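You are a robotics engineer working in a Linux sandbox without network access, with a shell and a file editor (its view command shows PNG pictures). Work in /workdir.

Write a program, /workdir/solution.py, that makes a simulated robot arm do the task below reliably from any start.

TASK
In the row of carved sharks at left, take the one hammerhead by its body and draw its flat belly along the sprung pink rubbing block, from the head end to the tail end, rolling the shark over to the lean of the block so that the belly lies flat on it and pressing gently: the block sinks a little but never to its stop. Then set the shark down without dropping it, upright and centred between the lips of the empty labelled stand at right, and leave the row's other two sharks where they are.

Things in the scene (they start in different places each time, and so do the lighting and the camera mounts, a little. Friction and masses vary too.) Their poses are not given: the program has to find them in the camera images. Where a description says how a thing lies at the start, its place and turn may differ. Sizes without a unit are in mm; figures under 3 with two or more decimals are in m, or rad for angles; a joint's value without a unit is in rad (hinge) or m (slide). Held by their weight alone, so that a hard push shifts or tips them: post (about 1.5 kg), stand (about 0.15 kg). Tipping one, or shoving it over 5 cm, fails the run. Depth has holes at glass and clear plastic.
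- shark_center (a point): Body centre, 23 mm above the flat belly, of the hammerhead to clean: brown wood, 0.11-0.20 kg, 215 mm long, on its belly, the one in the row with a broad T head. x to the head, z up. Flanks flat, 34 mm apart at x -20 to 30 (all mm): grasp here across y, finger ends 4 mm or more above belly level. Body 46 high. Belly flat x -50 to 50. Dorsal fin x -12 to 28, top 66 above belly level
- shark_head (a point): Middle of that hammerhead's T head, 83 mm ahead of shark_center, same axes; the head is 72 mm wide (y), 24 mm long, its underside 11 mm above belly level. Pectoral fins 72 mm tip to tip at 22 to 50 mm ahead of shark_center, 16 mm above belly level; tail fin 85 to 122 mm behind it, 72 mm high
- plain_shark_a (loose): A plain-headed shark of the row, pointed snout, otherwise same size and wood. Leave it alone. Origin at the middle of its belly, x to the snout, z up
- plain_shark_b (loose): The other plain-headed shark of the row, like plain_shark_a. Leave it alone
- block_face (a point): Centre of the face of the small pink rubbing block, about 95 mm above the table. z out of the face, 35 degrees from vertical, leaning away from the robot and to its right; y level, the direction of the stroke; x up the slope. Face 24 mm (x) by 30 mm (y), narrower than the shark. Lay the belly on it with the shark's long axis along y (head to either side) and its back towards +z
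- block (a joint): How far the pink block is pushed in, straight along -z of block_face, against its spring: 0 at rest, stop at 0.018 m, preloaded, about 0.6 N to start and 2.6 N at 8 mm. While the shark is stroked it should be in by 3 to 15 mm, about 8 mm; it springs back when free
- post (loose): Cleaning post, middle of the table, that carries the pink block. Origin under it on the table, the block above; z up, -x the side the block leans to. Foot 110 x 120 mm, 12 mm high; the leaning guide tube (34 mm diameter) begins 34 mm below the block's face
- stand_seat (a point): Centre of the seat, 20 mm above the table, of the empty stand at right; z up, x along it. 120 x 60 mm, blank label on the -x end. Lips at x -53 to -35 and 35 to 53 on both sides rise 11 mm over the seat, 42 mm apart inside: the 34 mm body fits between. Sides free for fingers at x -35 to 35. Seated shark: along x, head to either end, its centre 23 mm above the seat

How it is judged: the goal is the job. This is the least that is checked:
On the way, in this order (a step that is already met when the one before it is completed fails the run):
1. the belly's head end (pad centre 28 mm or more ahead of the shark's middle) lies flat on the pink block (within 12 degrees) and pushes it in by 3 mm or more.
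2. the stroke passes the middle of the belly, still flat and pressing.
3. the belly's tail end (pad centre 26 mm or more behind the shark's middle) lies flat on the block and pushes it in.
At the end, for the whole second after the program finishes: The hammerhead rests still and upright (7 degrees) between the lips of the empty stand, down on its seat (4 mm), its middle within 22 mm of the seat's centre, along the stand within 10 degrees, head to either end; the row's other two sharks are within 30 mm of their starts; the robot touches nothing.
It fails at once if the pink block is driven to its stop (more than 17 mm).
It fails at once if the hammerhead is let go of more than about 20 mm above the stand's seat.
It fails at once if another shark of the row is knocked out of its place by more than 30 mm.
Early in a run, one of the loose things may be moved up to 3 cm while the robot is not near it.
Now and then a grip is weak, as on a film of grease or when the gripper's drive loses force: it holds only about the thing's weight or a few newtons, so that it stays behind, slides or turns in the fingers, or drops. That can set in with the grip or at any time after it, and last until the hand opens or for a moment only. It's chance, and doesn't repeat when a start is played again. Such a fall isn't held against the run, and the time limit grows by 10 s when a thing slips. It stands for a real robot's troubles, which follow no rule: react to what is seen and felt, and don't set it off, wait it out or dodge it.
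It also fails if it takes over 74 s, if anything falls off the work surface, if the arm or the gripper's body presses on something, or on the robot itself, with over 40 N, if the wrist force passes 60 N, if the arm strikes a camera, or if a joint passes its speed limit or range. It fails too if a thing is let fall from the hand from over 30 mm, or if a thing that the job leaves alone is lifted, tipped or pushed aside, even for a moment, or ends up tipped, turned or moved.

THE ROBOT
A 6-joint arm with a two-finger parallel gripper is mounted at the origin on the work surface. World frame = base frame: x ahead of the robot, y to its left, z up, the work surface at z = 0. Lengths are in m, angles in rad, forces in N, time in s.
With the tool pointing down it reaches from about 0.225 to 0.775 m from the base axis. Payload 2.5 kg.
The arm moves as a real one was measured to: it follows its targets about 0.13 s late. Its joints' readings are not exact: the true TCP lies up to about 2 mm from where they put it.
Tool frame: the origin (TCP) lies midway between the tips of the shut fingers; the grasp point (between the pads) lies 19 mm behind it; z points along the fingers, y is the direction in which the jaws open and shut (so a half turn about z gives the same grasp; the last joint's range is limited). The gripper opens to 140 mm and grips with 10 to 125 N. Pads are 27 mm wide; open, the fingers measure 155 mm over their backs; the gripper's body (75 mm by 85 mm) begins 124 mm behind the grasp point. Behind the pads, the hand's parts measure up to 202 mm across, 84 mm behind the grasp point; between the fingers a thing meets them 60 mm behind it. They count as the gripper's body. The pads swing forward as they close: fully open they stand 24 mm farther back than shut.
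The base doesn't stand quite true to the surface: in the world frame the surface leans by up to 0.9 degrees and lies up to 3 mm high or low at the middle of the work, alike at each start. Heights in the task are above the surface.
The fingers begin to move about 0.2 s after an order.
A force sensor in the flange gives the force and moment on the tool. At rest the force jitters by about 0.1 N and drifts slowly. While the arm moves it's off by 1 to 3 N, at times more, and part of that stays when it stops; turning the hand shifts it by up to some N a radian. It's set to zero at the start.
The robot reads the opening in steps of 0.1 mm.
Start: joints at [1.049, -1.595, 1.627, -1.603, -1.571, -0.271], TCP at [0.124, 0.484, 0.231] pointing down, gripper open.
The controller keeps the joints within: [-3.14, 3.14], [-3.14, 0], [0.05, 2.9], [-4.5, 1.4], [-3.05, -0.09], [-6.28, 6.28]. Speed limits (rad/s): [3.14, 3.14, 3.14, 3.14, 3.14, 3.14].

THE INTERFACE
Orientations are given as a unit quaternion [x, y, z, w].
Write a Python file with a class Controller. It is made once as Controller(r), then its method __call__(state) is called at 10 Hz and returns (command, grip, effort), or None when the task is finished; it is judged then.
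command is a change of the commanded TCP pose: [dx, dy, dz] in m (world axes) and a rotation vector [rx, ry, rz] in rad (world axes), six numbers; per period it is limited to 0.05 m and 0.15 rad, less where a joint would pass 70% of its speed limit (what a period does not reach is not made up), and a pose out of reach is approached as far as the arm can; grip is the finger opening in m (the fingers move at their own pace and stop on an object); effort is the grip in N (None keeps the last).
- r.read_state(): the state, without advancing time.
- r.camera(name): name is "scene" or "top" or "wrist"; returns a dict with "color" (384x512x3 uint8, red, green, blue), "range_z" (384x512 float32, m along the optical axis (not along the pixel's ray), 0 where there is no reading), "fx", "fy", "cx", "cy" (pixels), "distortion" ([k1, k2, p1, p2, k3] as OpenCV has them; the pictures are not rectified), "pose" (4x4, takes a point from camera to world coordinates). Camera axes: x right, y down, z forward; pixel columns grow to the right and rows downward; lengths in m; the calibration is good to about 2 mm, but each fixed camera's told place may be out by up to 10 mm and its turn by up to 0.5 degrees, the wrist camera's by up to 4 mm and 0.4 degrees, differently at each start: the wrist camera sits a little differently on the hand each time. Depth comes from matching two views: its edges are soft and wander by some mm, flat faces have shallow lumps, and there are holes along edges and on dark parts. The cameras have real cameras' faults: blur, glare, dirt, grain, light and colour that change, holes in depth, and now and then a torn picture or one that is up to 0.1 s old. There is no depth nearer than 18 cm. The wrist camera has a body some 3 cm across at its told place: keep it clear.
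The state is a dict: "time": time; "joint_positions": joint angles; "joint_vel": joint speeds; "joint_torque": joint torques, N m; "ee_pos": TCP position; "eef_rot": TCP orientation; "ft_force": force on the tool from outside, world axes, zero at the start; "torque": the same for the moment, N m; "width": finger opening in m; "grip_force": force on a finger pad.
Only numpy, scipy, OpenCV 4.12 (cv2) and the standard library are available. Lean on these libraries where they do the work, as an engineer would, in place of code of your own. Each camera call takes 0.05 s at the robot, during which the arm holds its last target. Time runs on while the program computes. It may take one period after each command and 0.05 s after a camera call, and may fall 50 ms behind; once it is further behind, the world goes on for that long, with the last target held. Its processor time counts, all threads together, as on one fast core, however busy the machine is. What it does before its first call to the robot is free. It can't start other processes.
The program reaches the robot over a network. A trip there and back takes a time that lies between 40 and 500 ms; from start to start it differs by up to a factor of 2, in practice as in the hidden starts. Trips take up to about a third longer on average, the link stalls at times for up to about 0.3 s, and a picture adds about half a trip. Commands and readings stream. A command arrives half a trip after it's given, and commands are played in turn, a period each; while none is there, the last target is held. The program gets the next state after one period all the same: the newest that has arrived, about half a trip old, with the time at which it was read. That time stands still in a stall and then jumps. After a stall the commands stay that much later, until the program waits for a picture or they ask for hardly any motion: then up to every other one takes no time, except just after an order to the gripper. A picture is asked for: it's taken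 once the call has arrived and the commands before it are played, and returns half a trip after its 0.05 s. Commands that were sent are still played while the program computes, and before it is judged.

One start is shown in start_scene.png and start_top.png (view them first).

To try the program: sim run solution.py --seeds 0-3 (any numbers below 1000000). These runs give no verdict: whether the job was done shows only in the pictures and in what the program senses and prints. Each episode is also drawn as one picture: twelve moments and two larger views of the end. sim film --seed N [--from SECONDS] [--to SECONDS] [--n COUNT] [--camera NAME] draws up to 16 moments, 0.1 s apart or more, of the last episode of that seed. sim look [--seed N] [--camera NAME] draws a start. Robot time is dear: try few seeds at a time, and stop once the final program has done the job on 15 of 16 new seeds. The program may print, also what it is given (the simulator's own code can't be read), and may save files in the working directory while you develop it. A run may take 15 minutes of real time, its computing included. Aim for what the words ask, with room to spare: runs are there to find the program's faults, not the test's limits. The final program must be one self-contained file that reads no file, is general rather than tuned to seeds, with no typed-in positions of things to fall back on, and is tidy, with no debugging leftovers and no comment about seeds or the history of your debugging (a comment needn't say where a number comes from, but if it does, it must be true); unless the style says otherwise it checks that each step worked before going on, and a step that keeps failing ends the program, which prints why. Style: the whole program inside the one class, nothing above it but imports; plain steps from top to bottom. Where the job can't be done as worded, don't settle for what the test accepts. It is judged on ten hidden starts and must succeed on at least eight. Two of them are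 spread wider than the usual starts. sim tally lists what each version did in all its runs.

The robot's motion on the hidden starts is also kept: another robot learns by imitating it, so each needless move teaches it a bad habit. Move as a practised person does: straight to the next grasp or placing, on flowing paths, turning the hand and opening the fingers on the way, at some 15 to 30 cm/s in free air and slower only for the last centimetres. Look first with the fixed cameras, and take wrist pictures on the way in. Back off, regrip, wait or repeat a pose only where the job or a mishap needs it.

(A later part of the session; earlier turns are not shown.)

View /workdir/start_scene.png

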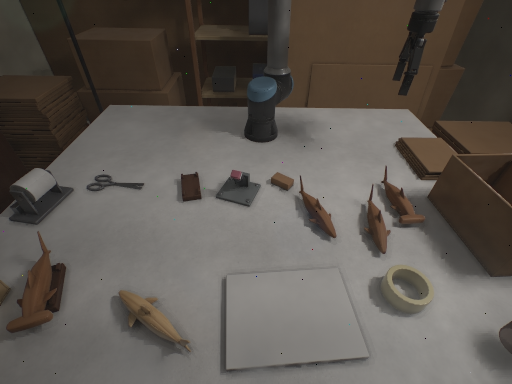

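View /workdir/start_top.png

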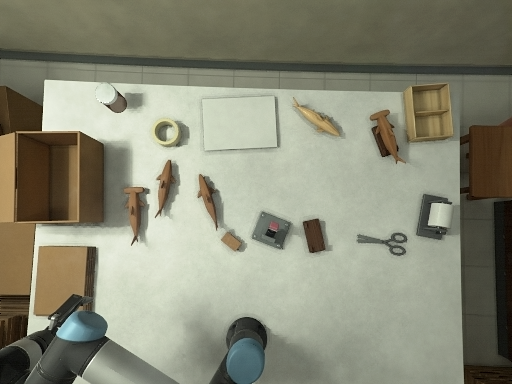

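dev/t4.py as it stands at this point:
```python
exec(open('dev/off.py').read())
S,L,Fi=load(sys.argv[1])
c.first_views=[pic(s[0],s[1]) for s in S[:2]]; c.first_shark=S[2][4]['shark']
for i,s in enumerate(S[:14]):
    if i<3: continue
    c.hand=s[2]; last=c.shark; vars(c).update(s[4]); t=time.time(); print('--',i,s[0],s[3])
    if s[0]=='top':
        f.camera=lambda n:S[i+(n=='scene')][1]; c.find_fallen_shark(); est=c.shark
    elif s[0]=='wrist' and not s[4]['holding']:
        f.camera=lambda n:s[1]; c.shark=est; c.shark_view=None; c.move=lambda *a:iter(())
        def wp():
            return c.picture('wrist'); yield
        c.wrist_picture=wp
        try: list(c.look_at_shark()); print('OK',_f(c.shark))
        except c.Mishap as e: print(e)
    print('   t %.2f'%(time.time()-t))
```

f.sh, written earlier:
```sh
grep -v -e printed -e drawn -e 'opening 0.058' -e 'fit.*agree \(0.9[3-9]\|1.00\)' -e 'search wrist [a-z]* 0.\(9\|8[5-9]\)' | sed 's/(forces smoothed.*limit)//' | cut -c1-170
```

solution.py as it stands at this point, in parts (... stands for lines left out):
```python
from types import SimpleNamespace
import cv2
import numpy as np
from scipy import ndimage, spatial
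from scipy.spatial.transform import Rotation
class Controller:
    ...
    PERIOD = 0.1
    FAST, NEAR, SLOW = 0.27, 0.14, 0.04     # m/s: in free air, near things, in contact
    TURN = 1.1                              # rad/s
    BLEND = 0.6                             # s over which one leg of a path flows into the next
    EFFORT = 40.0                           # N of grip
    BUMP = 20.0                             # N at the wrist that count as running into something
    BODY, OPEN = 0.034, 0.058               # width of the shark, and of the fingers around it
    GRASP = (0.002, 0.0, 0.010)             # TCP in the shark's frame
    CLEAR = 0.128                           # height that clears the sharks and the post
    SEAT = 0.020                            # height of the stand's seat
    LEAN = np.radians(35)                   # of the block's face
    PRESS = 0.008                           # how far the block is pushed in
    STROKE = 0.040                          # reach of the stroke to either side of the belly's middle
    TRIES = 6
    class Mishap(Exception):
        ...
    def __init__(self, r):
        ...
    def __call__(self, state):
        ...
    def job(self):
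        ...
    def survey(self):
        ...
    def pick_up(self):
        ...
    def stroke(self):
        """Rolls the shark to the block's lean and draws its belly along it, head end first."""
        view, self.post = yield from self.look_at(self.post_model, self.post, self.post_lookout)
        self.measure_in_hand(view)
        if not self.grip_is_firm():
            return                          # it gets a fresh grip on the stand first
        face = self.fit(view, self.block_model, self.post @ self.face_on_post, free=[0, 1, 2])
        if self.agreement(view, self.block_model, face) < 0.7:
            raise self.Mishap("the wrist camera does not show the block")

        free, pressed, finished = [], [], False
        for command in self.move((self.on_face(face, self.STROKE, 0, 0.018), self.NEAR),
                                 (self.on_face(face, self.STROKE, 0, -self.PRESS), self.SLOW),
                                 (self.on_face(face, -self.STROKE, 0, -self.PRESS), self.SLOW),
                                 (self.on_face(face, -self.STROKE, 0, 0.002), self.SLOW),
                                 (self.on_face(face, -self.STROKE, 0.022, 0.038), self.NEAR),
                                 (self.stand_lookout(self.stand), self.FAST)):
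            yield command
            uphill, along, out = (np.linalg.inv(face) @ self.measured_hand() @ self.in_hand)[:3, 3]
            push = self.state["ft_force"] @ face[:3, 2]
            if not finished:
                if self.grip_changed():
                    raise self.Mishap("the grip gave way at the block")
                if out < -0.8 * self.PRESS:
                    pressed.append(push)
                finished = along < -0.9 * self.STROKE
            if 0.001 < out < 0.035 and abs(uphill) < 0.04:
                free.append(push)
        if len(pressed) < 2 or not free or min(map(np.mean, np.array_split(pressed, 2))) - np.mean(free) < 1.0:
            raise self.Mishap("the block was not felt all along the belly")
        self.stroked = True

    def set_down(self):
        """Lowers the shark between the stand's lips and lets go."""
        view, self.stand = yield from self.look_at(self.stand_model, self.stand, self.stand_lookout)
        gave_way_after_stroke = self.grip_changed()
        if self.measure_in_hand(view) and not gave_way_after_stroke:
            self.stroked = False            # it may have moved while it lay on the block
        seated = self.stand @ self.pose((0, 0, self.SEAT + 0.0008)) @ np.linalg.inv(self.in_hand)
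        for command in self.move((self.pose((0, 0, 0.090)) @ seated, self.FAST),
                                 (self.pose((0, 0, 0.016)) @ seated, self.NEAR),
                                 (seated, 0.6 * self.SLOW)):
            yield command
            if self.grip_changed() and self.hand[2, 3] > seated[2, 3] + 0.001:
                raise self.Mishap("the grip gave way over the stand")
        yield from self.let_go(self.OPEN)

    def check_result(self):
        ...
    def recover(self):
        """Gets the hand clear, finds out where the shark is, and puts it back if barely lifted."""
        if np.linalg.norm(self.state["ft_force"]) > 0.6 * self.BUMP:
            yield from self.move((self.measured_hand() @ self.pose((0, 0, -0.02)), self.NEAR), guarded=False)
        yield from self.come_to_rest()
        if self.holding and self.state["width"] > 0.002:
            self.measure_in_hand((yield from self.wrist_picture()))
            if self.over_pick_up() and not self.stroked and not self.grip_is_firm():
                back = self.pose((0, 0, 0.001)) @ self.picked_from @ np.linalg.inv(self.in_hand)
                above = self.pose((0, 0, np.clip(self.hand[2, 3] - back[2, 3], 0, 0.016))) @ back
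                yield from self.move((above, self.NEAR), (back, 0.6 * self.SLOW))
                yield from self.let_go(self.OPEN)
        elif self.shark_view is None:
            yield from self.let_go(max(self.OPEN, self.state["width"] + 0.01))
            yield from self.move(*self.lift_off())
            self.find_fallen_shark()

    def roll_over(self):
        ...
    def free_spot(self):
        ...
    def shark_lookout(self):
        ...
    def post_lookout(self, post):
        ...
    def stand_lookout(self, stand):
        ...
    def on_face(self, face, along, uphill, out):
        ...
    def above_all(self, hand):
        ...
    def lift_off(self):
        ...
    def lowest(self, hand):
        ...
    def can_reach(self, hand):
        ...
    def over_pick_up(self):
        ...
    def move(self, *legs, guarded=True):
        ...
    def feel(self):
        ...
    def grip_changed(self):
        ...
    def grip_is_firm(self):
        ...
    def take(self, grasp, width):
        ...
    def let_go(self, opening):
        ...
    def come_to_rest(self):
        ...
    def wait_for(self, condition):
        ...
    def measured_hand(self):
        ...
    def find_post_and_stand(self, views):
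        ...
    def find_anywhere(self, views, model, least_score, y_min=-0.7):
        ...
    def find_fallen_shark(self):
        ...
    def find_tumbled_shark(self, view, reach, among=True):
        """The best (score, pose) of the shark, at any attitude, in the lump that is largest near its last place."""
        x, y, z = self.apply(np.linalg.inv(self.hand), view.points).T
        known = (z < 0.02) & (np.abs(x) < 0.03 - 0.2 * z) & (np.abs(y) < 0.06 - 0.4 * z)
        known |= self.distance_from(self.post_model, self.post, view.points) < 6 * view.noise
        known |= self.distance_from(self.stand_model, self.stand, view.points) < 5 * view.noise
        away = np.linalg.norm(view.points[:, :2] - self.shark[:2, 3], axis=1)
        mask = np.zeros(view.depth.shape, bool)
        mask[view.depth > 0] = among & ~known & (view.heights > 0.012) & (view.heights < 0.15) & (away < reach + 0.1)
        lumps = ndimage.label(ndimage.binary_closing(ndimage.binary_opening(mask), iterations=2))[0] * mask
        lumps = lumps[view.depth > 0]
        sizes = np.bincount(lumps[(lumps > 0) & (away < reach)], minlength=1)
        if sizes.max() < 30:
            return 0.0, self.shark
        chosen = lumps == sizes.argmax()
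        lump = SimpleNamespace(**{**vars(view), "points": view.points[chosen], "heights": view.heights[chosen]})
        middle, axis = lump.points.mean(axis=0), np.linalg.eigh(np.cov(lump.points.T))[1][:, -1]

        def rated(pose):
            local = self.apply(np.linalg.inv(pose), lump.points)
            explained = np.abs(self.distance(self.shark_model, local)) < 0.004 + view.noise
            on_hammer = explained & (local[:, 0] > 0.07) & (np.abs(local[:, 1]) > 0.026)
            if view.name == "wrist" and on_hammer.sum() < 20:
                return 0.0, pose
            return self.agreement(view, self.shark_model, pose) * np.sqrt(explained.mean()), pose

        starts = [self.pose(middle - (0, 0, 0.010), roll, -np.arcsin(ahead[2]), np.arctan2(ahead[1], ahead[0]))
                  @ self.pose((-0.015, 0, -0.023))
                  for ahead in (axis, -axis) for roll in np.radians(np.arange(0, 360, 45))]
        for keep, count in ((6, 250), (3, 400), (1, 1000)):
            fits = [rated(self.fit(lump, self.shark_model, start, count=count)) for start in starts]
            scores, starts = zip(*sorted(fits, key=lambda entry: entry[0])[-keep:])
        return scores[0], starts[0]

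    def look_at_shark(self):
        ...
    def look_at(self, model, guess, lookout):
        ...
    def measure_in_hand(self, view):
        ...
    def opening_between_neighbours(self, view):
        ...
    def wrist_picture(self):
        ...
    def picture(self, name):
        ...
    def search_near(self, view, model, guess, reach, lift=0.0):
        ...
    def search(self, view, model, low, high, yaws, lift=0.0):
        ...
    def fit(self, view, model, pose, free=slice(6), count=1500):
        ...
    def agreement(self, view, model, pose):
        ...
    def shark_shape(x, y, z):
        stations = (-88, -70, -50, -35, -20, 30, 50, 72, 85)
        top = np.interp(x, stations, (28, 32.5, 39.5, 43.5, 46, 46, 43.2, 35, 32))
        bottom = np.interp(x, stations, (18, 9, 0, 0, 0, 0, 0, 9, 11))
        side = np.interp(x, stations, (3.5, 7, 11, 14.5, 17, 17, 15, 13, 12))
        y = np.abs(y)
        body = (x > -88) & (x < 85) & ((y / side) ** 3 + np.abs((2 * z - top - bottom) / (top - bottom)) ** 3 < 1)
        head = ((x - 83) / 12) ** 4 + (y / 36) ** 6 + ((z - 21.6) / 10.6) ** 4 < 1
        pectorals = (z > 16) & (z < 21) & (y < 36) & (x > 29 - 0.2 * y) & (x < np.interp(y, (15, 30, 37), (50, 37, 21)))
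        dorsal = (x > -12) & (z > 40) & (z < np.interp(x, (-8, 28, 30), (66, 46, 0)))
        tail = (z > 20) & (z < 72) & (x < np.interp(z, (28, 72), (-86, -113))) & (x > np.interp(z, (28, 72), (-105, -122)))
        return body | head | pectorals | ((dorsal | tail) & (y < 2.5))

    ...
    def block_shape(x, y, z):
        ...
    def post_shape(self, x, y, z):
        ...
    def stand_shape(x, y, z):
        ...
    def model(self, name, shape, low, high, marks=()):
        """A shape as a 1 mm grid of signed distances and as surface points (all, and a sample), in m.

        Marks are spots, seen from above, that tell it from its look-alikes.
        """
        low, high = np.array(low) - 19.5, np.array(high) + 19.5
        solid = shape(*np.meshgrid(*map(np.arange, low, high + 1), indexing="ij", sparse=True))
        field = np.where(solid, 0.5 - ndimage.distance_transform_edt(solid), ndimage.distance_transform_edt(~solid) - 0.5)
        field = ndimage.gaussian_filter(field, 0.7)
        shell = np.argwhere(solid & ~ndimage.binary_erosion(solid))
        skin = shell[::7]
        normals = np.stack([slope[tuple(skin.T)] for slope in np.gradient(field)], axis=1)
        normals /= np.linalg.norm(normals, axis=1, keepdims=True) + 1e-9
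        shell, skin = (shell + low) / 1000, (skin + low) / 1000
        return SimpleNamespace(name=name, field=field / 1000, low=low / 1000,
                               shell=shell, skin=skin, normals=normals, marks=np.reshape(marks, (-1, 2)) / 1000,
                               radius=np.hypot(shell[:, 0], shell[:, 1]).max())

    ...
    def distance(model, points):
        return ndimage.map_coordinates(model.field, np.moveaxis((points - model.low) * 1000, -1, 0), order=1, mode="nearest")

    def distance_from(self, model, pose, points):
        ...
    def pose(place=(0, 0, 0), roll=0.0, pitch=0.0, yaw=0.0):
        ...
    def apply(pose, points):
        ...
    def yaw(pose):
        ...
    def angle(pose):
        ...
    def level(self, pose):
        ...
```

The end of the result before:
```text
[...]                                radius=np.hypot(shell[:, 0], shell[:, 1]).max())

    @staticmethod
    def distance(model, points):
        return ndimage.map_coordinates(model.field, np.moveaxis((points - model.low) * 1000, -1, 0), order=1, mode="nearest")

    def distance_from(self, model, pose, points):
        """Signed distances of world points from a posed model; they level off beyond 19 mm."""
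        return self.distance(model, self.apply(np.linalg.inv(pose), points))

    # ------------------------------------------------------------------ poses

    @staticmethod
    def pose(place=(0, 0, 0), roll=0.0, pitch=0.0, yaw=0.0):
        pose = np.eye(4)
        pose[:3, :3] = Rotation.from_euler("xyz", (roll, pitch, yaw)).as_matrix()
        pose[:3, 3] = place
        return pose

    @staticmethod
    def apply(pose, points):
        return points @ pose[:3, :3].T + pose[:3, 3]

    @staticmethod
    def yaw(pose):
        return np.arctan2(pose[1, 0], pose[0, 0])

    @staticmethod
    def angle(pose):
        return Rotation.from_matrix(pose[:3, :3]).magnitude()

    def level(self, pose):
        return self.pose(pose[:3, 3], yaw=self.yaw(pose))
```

```bash
cd /workdir; python3 - <<'E'
s=open('solution.py').read()
def rep(a,b):
    global s
    assert a in s,a
    s=s.replace(a,b)
rep("TRIES = 6","TRIES = 8")
rep('''        if len(pressed) < 2 or not free or min(map(np.mean, np.array_split(pressed, 2))) - np.mean(free) < 1.0:
            raise self.Mishap("the block was not felt all along the belly")
''','''        if not finished or len(pressed) < 2 or not free:
            raise self.Mishap("the arm did not follow the stroke")
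        front, rear = (np.mean(half) - np.mean(free) for half in np.array_split(pressed, 2))
        if min(front, rear) < 1.2:
            raise self.Mishap("the block was not felt all along the belly")
        print(f"Stroked, pressing with {front:.1f} N on the head half and {rear:.1f} N on the tail half.")
''')
rep('''@ np.linalg.inv(self.in_hand)
        for command in self.move((self.pose((0, 0, 0.090))''','''@ np.linalg.inv(self.in_hand)
        if not self.can_reach(seated):
            raise self.Mishap("the shark has turned too far in the fingers to be set down")
        for command in self.move((self.pose((0, 0, 0.090))''')
rep('''        sizes = np.bincount(lumps[(lumps > 0) & (away < reach)], minlength=1)
        if sizes.max() < 30:''','''        sizes = np.bincount(lumps, (lumps > 0) * np.maximum(1 - away / reach, 0))
        if sizes.max() < 10:''')
rep('''        pectorals = (z > 16) & (z < 21) & (y < 36) & (x > 29 - 0.2 * y) & (x < np.interp(y, (15, 30, 37), (50, 37, 21)))
''','''        pectorals = ((z > 16) & (z < 21) & (y < 36)
                     & (x > 29 - 0.2 * y) & (x < np.interp(y, (15, 30, 37), (50, 37, 21))))
''')
rep('''tail = (z > 20) & (z < 72) & (x < np.interp(z, (28, 72), (-86, -113))) & (x > np.interp(z, (28, 72), (-105, -122)))''','''tail = ((z > 20) & (z < 72)
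                & (x > np.interp(z, (28, 72), (-105, -122))) & (x < np.interp(z, (28, 72), (-86, -113))))''')
rep('''        field = np.where(solid, 0.5 - ndimage.distance_transform_edt(solid), ndimage.distance_transform_edt(~solid) - 0.5)
        field = ndimage.gaussian_filter(field, 0.7)''','''        inside, outside = ndimage.distance_transform_edt(solid), ndimage.distance_transform_edt(~solid)
        field = ndimage.gaussian_filter(np.where(solid, 0.5 - inside, outside - 0.5), 0.7)''')
rep('''        return ndimage.map_coordinates(model.field, np.moveaxis((points - model.low) * 1000, -1, 0), order=1, mode="nearest")''','''        cells = np.moveaxis((points - model.low) * 1000, -1, 0)
        return ndimage.map_coordinates(model.field, cells, order=1, mode="nearest")''')
rep('''        x, y, z = self.apply(np.linalg.inv(self.hand), view.points).T
''','''        # Points on the hand (a wedge behind the finger tips), the post and the stand are left out.
        x, y, z = self.apply(np.linalg.inv(self.hand), view.points).T
''')
open('solution.py','w').write(s)
E
for d in drop1 drop12; do python3 dev/t4.py data/$d.pkl | grep -e OK -e 'not show'; done; sim run solution.py --seeds 100-107 | tee dev/final.log | sh dev/f.sh
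```

```text
OK [435.2, -177.8, 45.8, -50.3, -27.3, 44.0]
OK [435.3, -177.6, 45.8, -50.2, -27.4, 44.1]
OK [437.2, -182.6, 46.2, -52.3, -27.2, 48.1]
OK [437.7, -182.1, 46.5, -52.1, -26.7, 48.1]
OK [315.4, 123.2, 66.1, 161.9, 14.8, 47.4]
seed 100: ran (21.48 s, 1.0 s of it while the program computed)
  peaks : {'wrist_N': 3.05, 'joint_speed': 0.42}
    Stroked, pressing with 2.1 N on the head half and 2.3 N on the tail half.
    Done: the hammerhead is stroked and on its stand.
seed 101: ran (21.1 s, 1.01 s of it while the program computed)
  peaks : {'wrist_N': 3.77, 'joint_speed': 0.36}
    Stroked, pressing with 2.6 N on the head half and 2.6 N on the tail half.
    Done: the hammerhead is stroked and on its stand.
seed 102: ran (21.14 s, 1.02 s of it while the program computed)
  peaks : {'wrist_N': 3.07, 'joint_speed': 0.44}
    Stroked, pressing with 2.2 N on the head half and 2.3 N on the tail half.
    Done: the hammerhead is stroked and on its stand.
seed 103: ran (21.66 s, 0.97 s of it while the program computed)
  peaks : {'wrist_N': 4.71, 'joint_speed': 0.35}
    At 5.6 s: the grip gave way on lifting.
    Stroked, pressing with 2.4 N on the head half and 2.6 N on the tail half.
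    Done: the hammerhead is stroked and on its stand.
seed 104: ran (20.04 s, 1.02 s of it while the program computed)
  peaks : {'wrist_N': 4.85, 'joint_speed': 0.49}
    Stroked, pressing with 2.3 N on the head half and 2.1 N on the tail half.
    Done: the hammerhead is stroked and on its stand.
seed 105: ran (21.52 s, 1.08 s of it while the program computed)
  peaks : {'wrist_N': 5.44, 'joint_speed': 0.43}
    At 5.6 s: the grip gave way on lifting.
    Stroked, pressing with 2.5 N on the head half and 2.6 N on the tail half.
    Done: the hammerhead is stroked and on its stand.
seed 106: ran (21.31 s, 0.91 s of it while the program computed)
  peaks : {'wrist_N': 3.66, 'joint_speed': 0.37}
    Stroked, pressing with 2.2 N on the head half and 2.2 N on the tail half.
    Done: the hammerhead is stroked and on its stand.
seed 107: ran (20.97 s, 1.05 s of it while the program computed)
  peaks : {'wrist_N': 5.54, 'joint_speed': 0.34}
    Stroked, pressing with 2.7 N on the head half and 2.7 N on the tail half.
    Done: the hammerhead is stroked and on its stand.
8 run
```

```bash
cd /workdir; sim run solution.py --seeds 108-115 | tee -a dev/final.log | sh dev/f.sh; python3 -c "
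import cv2,glob,os,numpy as np
I=[cv2.imread(max(glob.glob(f'pics/film_*_{s}.png'),key=os.path.getmtime)) for s in range(100,116)]
I=[np.hstack([i[675:1000,170:390],i[745:1070,690:1130]]) for i in I]; I+=[I[0]*0]*2
cv2.imwrite('pics/w.png',np.vstack([np.hstack(I[i:i+3]) for i in range(0,18,3)]))"; sim film --seed 107 --from 10 --to 13.3 --n 8 --camera scene; sim tally
```

View /workdir/pics/w.png

```text
seed 108: ran (22.08 s, 1.06 s of it while the program computed)
  peaks : {'wrist_N': 3.75, 'joint_speed': 0.44}
    At 5.8 s: the grip gave way on lifting.
    Stroked, pressing with 2.5 N on the head half and 2.3 N on the tail half.
    Done: the hammerhead is stroked and on its stand.
seed 109: ran (20.82 s, 0.96 s of it while the program computed)
  peaks : {'wrist_N': 4.64, 'joint_speed': 0.41}
    Stroked, pressing with 2.6 N on the head half and 2.4 N on the tail half.
    Done: the hammerhead is stroked and on its stand.
seed 110: ran (20.95 s, 0.97 s of it while the program computed)
  peaks : {'wrist_N': 3.56, 'joint_speed': 0.37}
    Stroked, pressing with 2.4 N on the head half and 2.3 N on the tail half.
    Done: the hammerhead is stroked and on its stand.
seed 111: ran (20.56 s, 1.05 s of it while the program computed)
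  peaks : {'wrist_N': 4.13, 'joint_speed': 0.42}
    Stroked, pressing with 2.6 N on the head half and 2.5 N on the tail half.
    Done: the hammerhead is stroked and on its stand.
seed 112: ran (21.52 s, 0.94 s of it while the program computed)
  peaks : {'wrist_N': 5.61, 'joint_speed': 0.47}
    Stroked, pressing with 2.7 N on the head half and 2.4 N on the tail half.
    Done: the hammerhead is stroked and on its stand.
seed 113: ran (20.99 s, 1.02 s of it while the program computed)
  peaks : {'wrist_N': 4.53, 'joint_speed': 0.42}
    Stroked, pressing with 2.4 N on the head half and 2.7 N on the tail half.
    Done: the hammerhead is stroked and on its stand.
seed 114: ran (20.08 s, 0.85 s of it while the program computed)
  peaks : {'wrist_N': 3.46, 'joint_speed': 0.41}
    Stroked, pressing with 2.8 N on the head half and 3.1 N on the tail half.
    Done: the hammerhead is stroked and on its stand.
seed 115: ran (21.49 s, 1.02 s of it while the program computed)
  peaks : {'wrist_N': 3.2, 'joint_speed': 0.38}
    Stroked, pressing with 3.1 N on the head half and 2.8 N on the tail half.
    Done: the hammerhead is stroked and on its stand.
8 run
picture: /workdir/pics/part_0_107.png
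versions 1-3: 13 runs
version 4, dev/dbg.py: 2 runs, on seeds 1-2; peak wrist force 64 N, highest fall 0 mm, largest shift of a thing to be left alone 0 mm
version 5, dev/dbg.py: 1 runs, on seeds 1; peak wrist force 7 N, highest fall 0 mm, largest shift of a thing to be left alone 0 mm
version 6, dev/dbg.py: 4 runs, on seeds 2-5; peak wrist force 21 N, highest fall 0 mm, largest shift of a thing to be left alone 0 mm
version 7, dev/dbg.py: 6 runs, on seeds 6-11; peak wrist force 19 N, highest fall 0 mm, largest shift of a thing to be left alone 0 mm
version 8, dev/dbg.py: 8 runs, on seeds 12-19; peak wrist force 6 N, highest fall 0 mm, largest shift of a thing to be left alone 0 mm
version 9, dev/dbg.py: 1 runs, on seeds 8; peak wrist force 45 N, highest fall 25 mm, largest shift of a thing to be left alone 0 mm
version 10, dev/dbg.py: 1 runs, on seeds 8; peak wrist force 4 N, highest fall 32 mm, largest shift of a thing to be left alone 0 mm
version 11, dev/dbg.py: 1 runs, on seeds 6; peak wrist force 4 N, highest fall 77 mm, largest shift of a thing to be left alone 0 mm
version 12, dev/dbg.py: 3 runs, on seeds 8,11-12; peak wrist force 61 N, highest fall 53 mm, largest shift of a thing to be left alone 54 mm
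version 13, dev/dbg.py: 1 runs, on seeds 6; peak wrist force 4 N, highest fall 88 mm, largest shift of a thing to be left alone 0 mm
version 14, dev/dbg.py: 2 runs, on seeds 8,12; peak wrist force 5 N, highest fall 30 mm, largest shift of a thing to be left alone 52 mm
version 15, solution.py as it stands: 16 runs, on seeds 100-115; peak wrist force 6 N, highest fall 0 mm, largest shift of a thing to be left alone 0 mm
```

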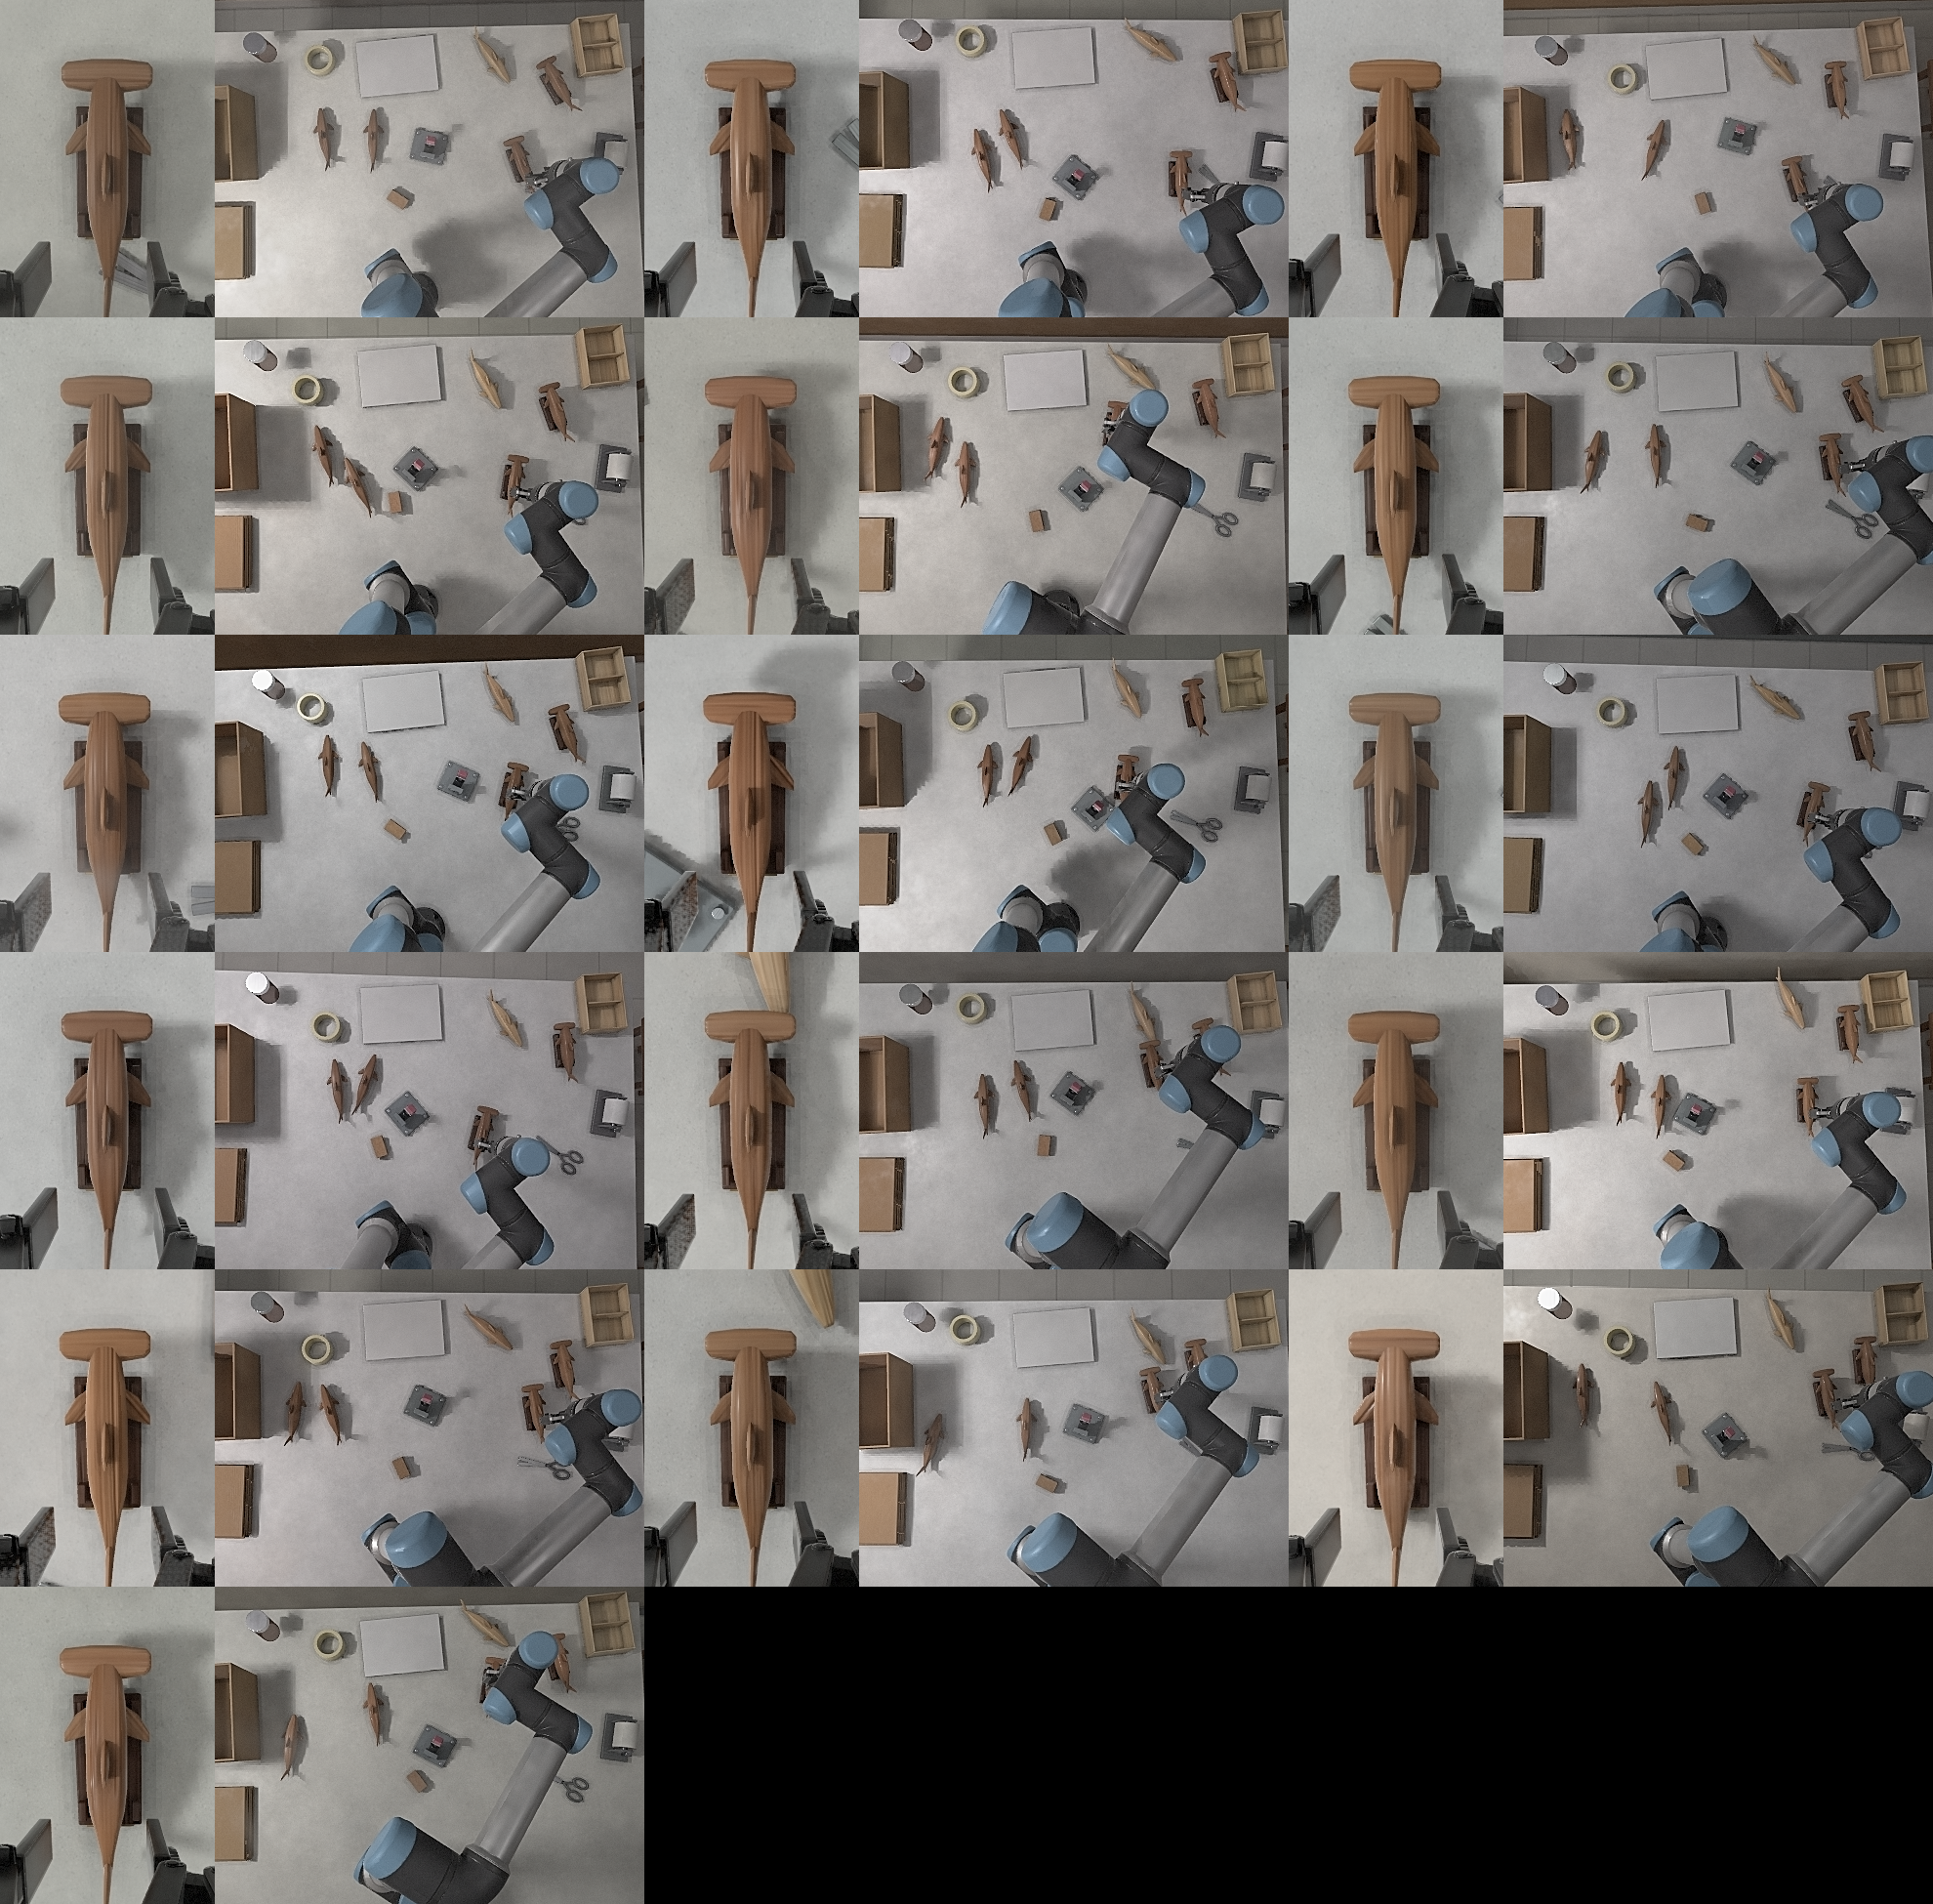

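```bash
cd /workdir; sim film --seed 107 --from 9.4 --to 13.2 --n 12 --camera wrist; cp $(ls -t pics/part_*_107.png | head -1) pics/w.png
```

View /workdir/pics/w.png

```text
picture: /workdir/pics/part_1_107.png
```

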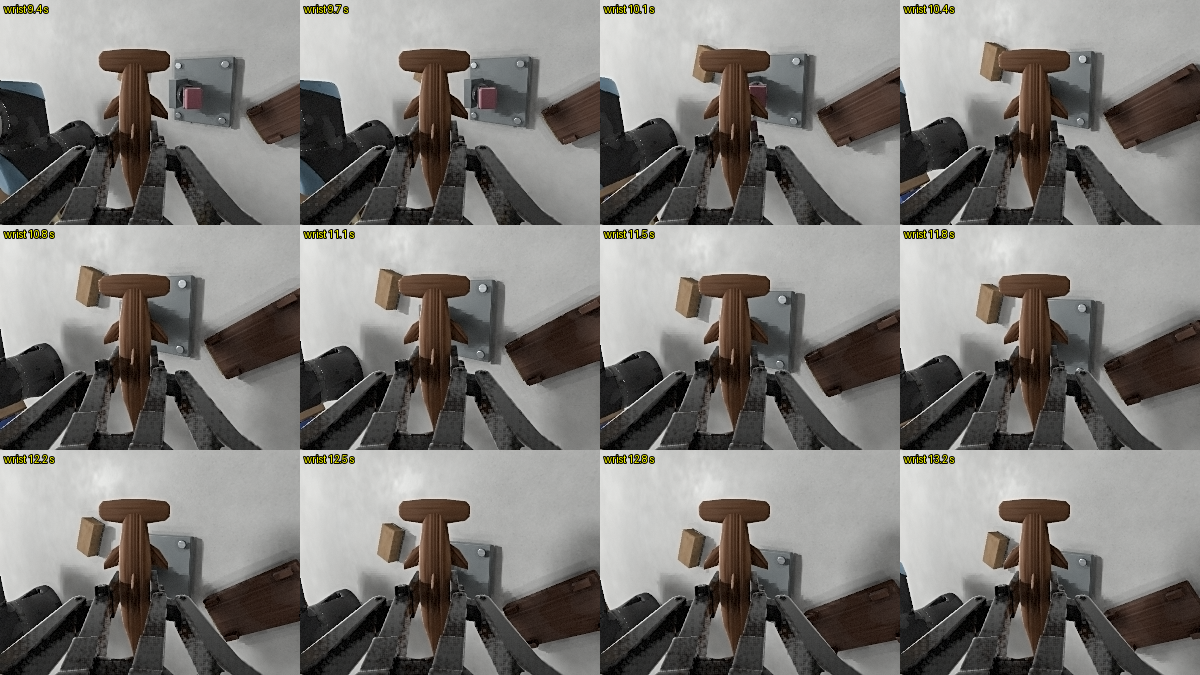

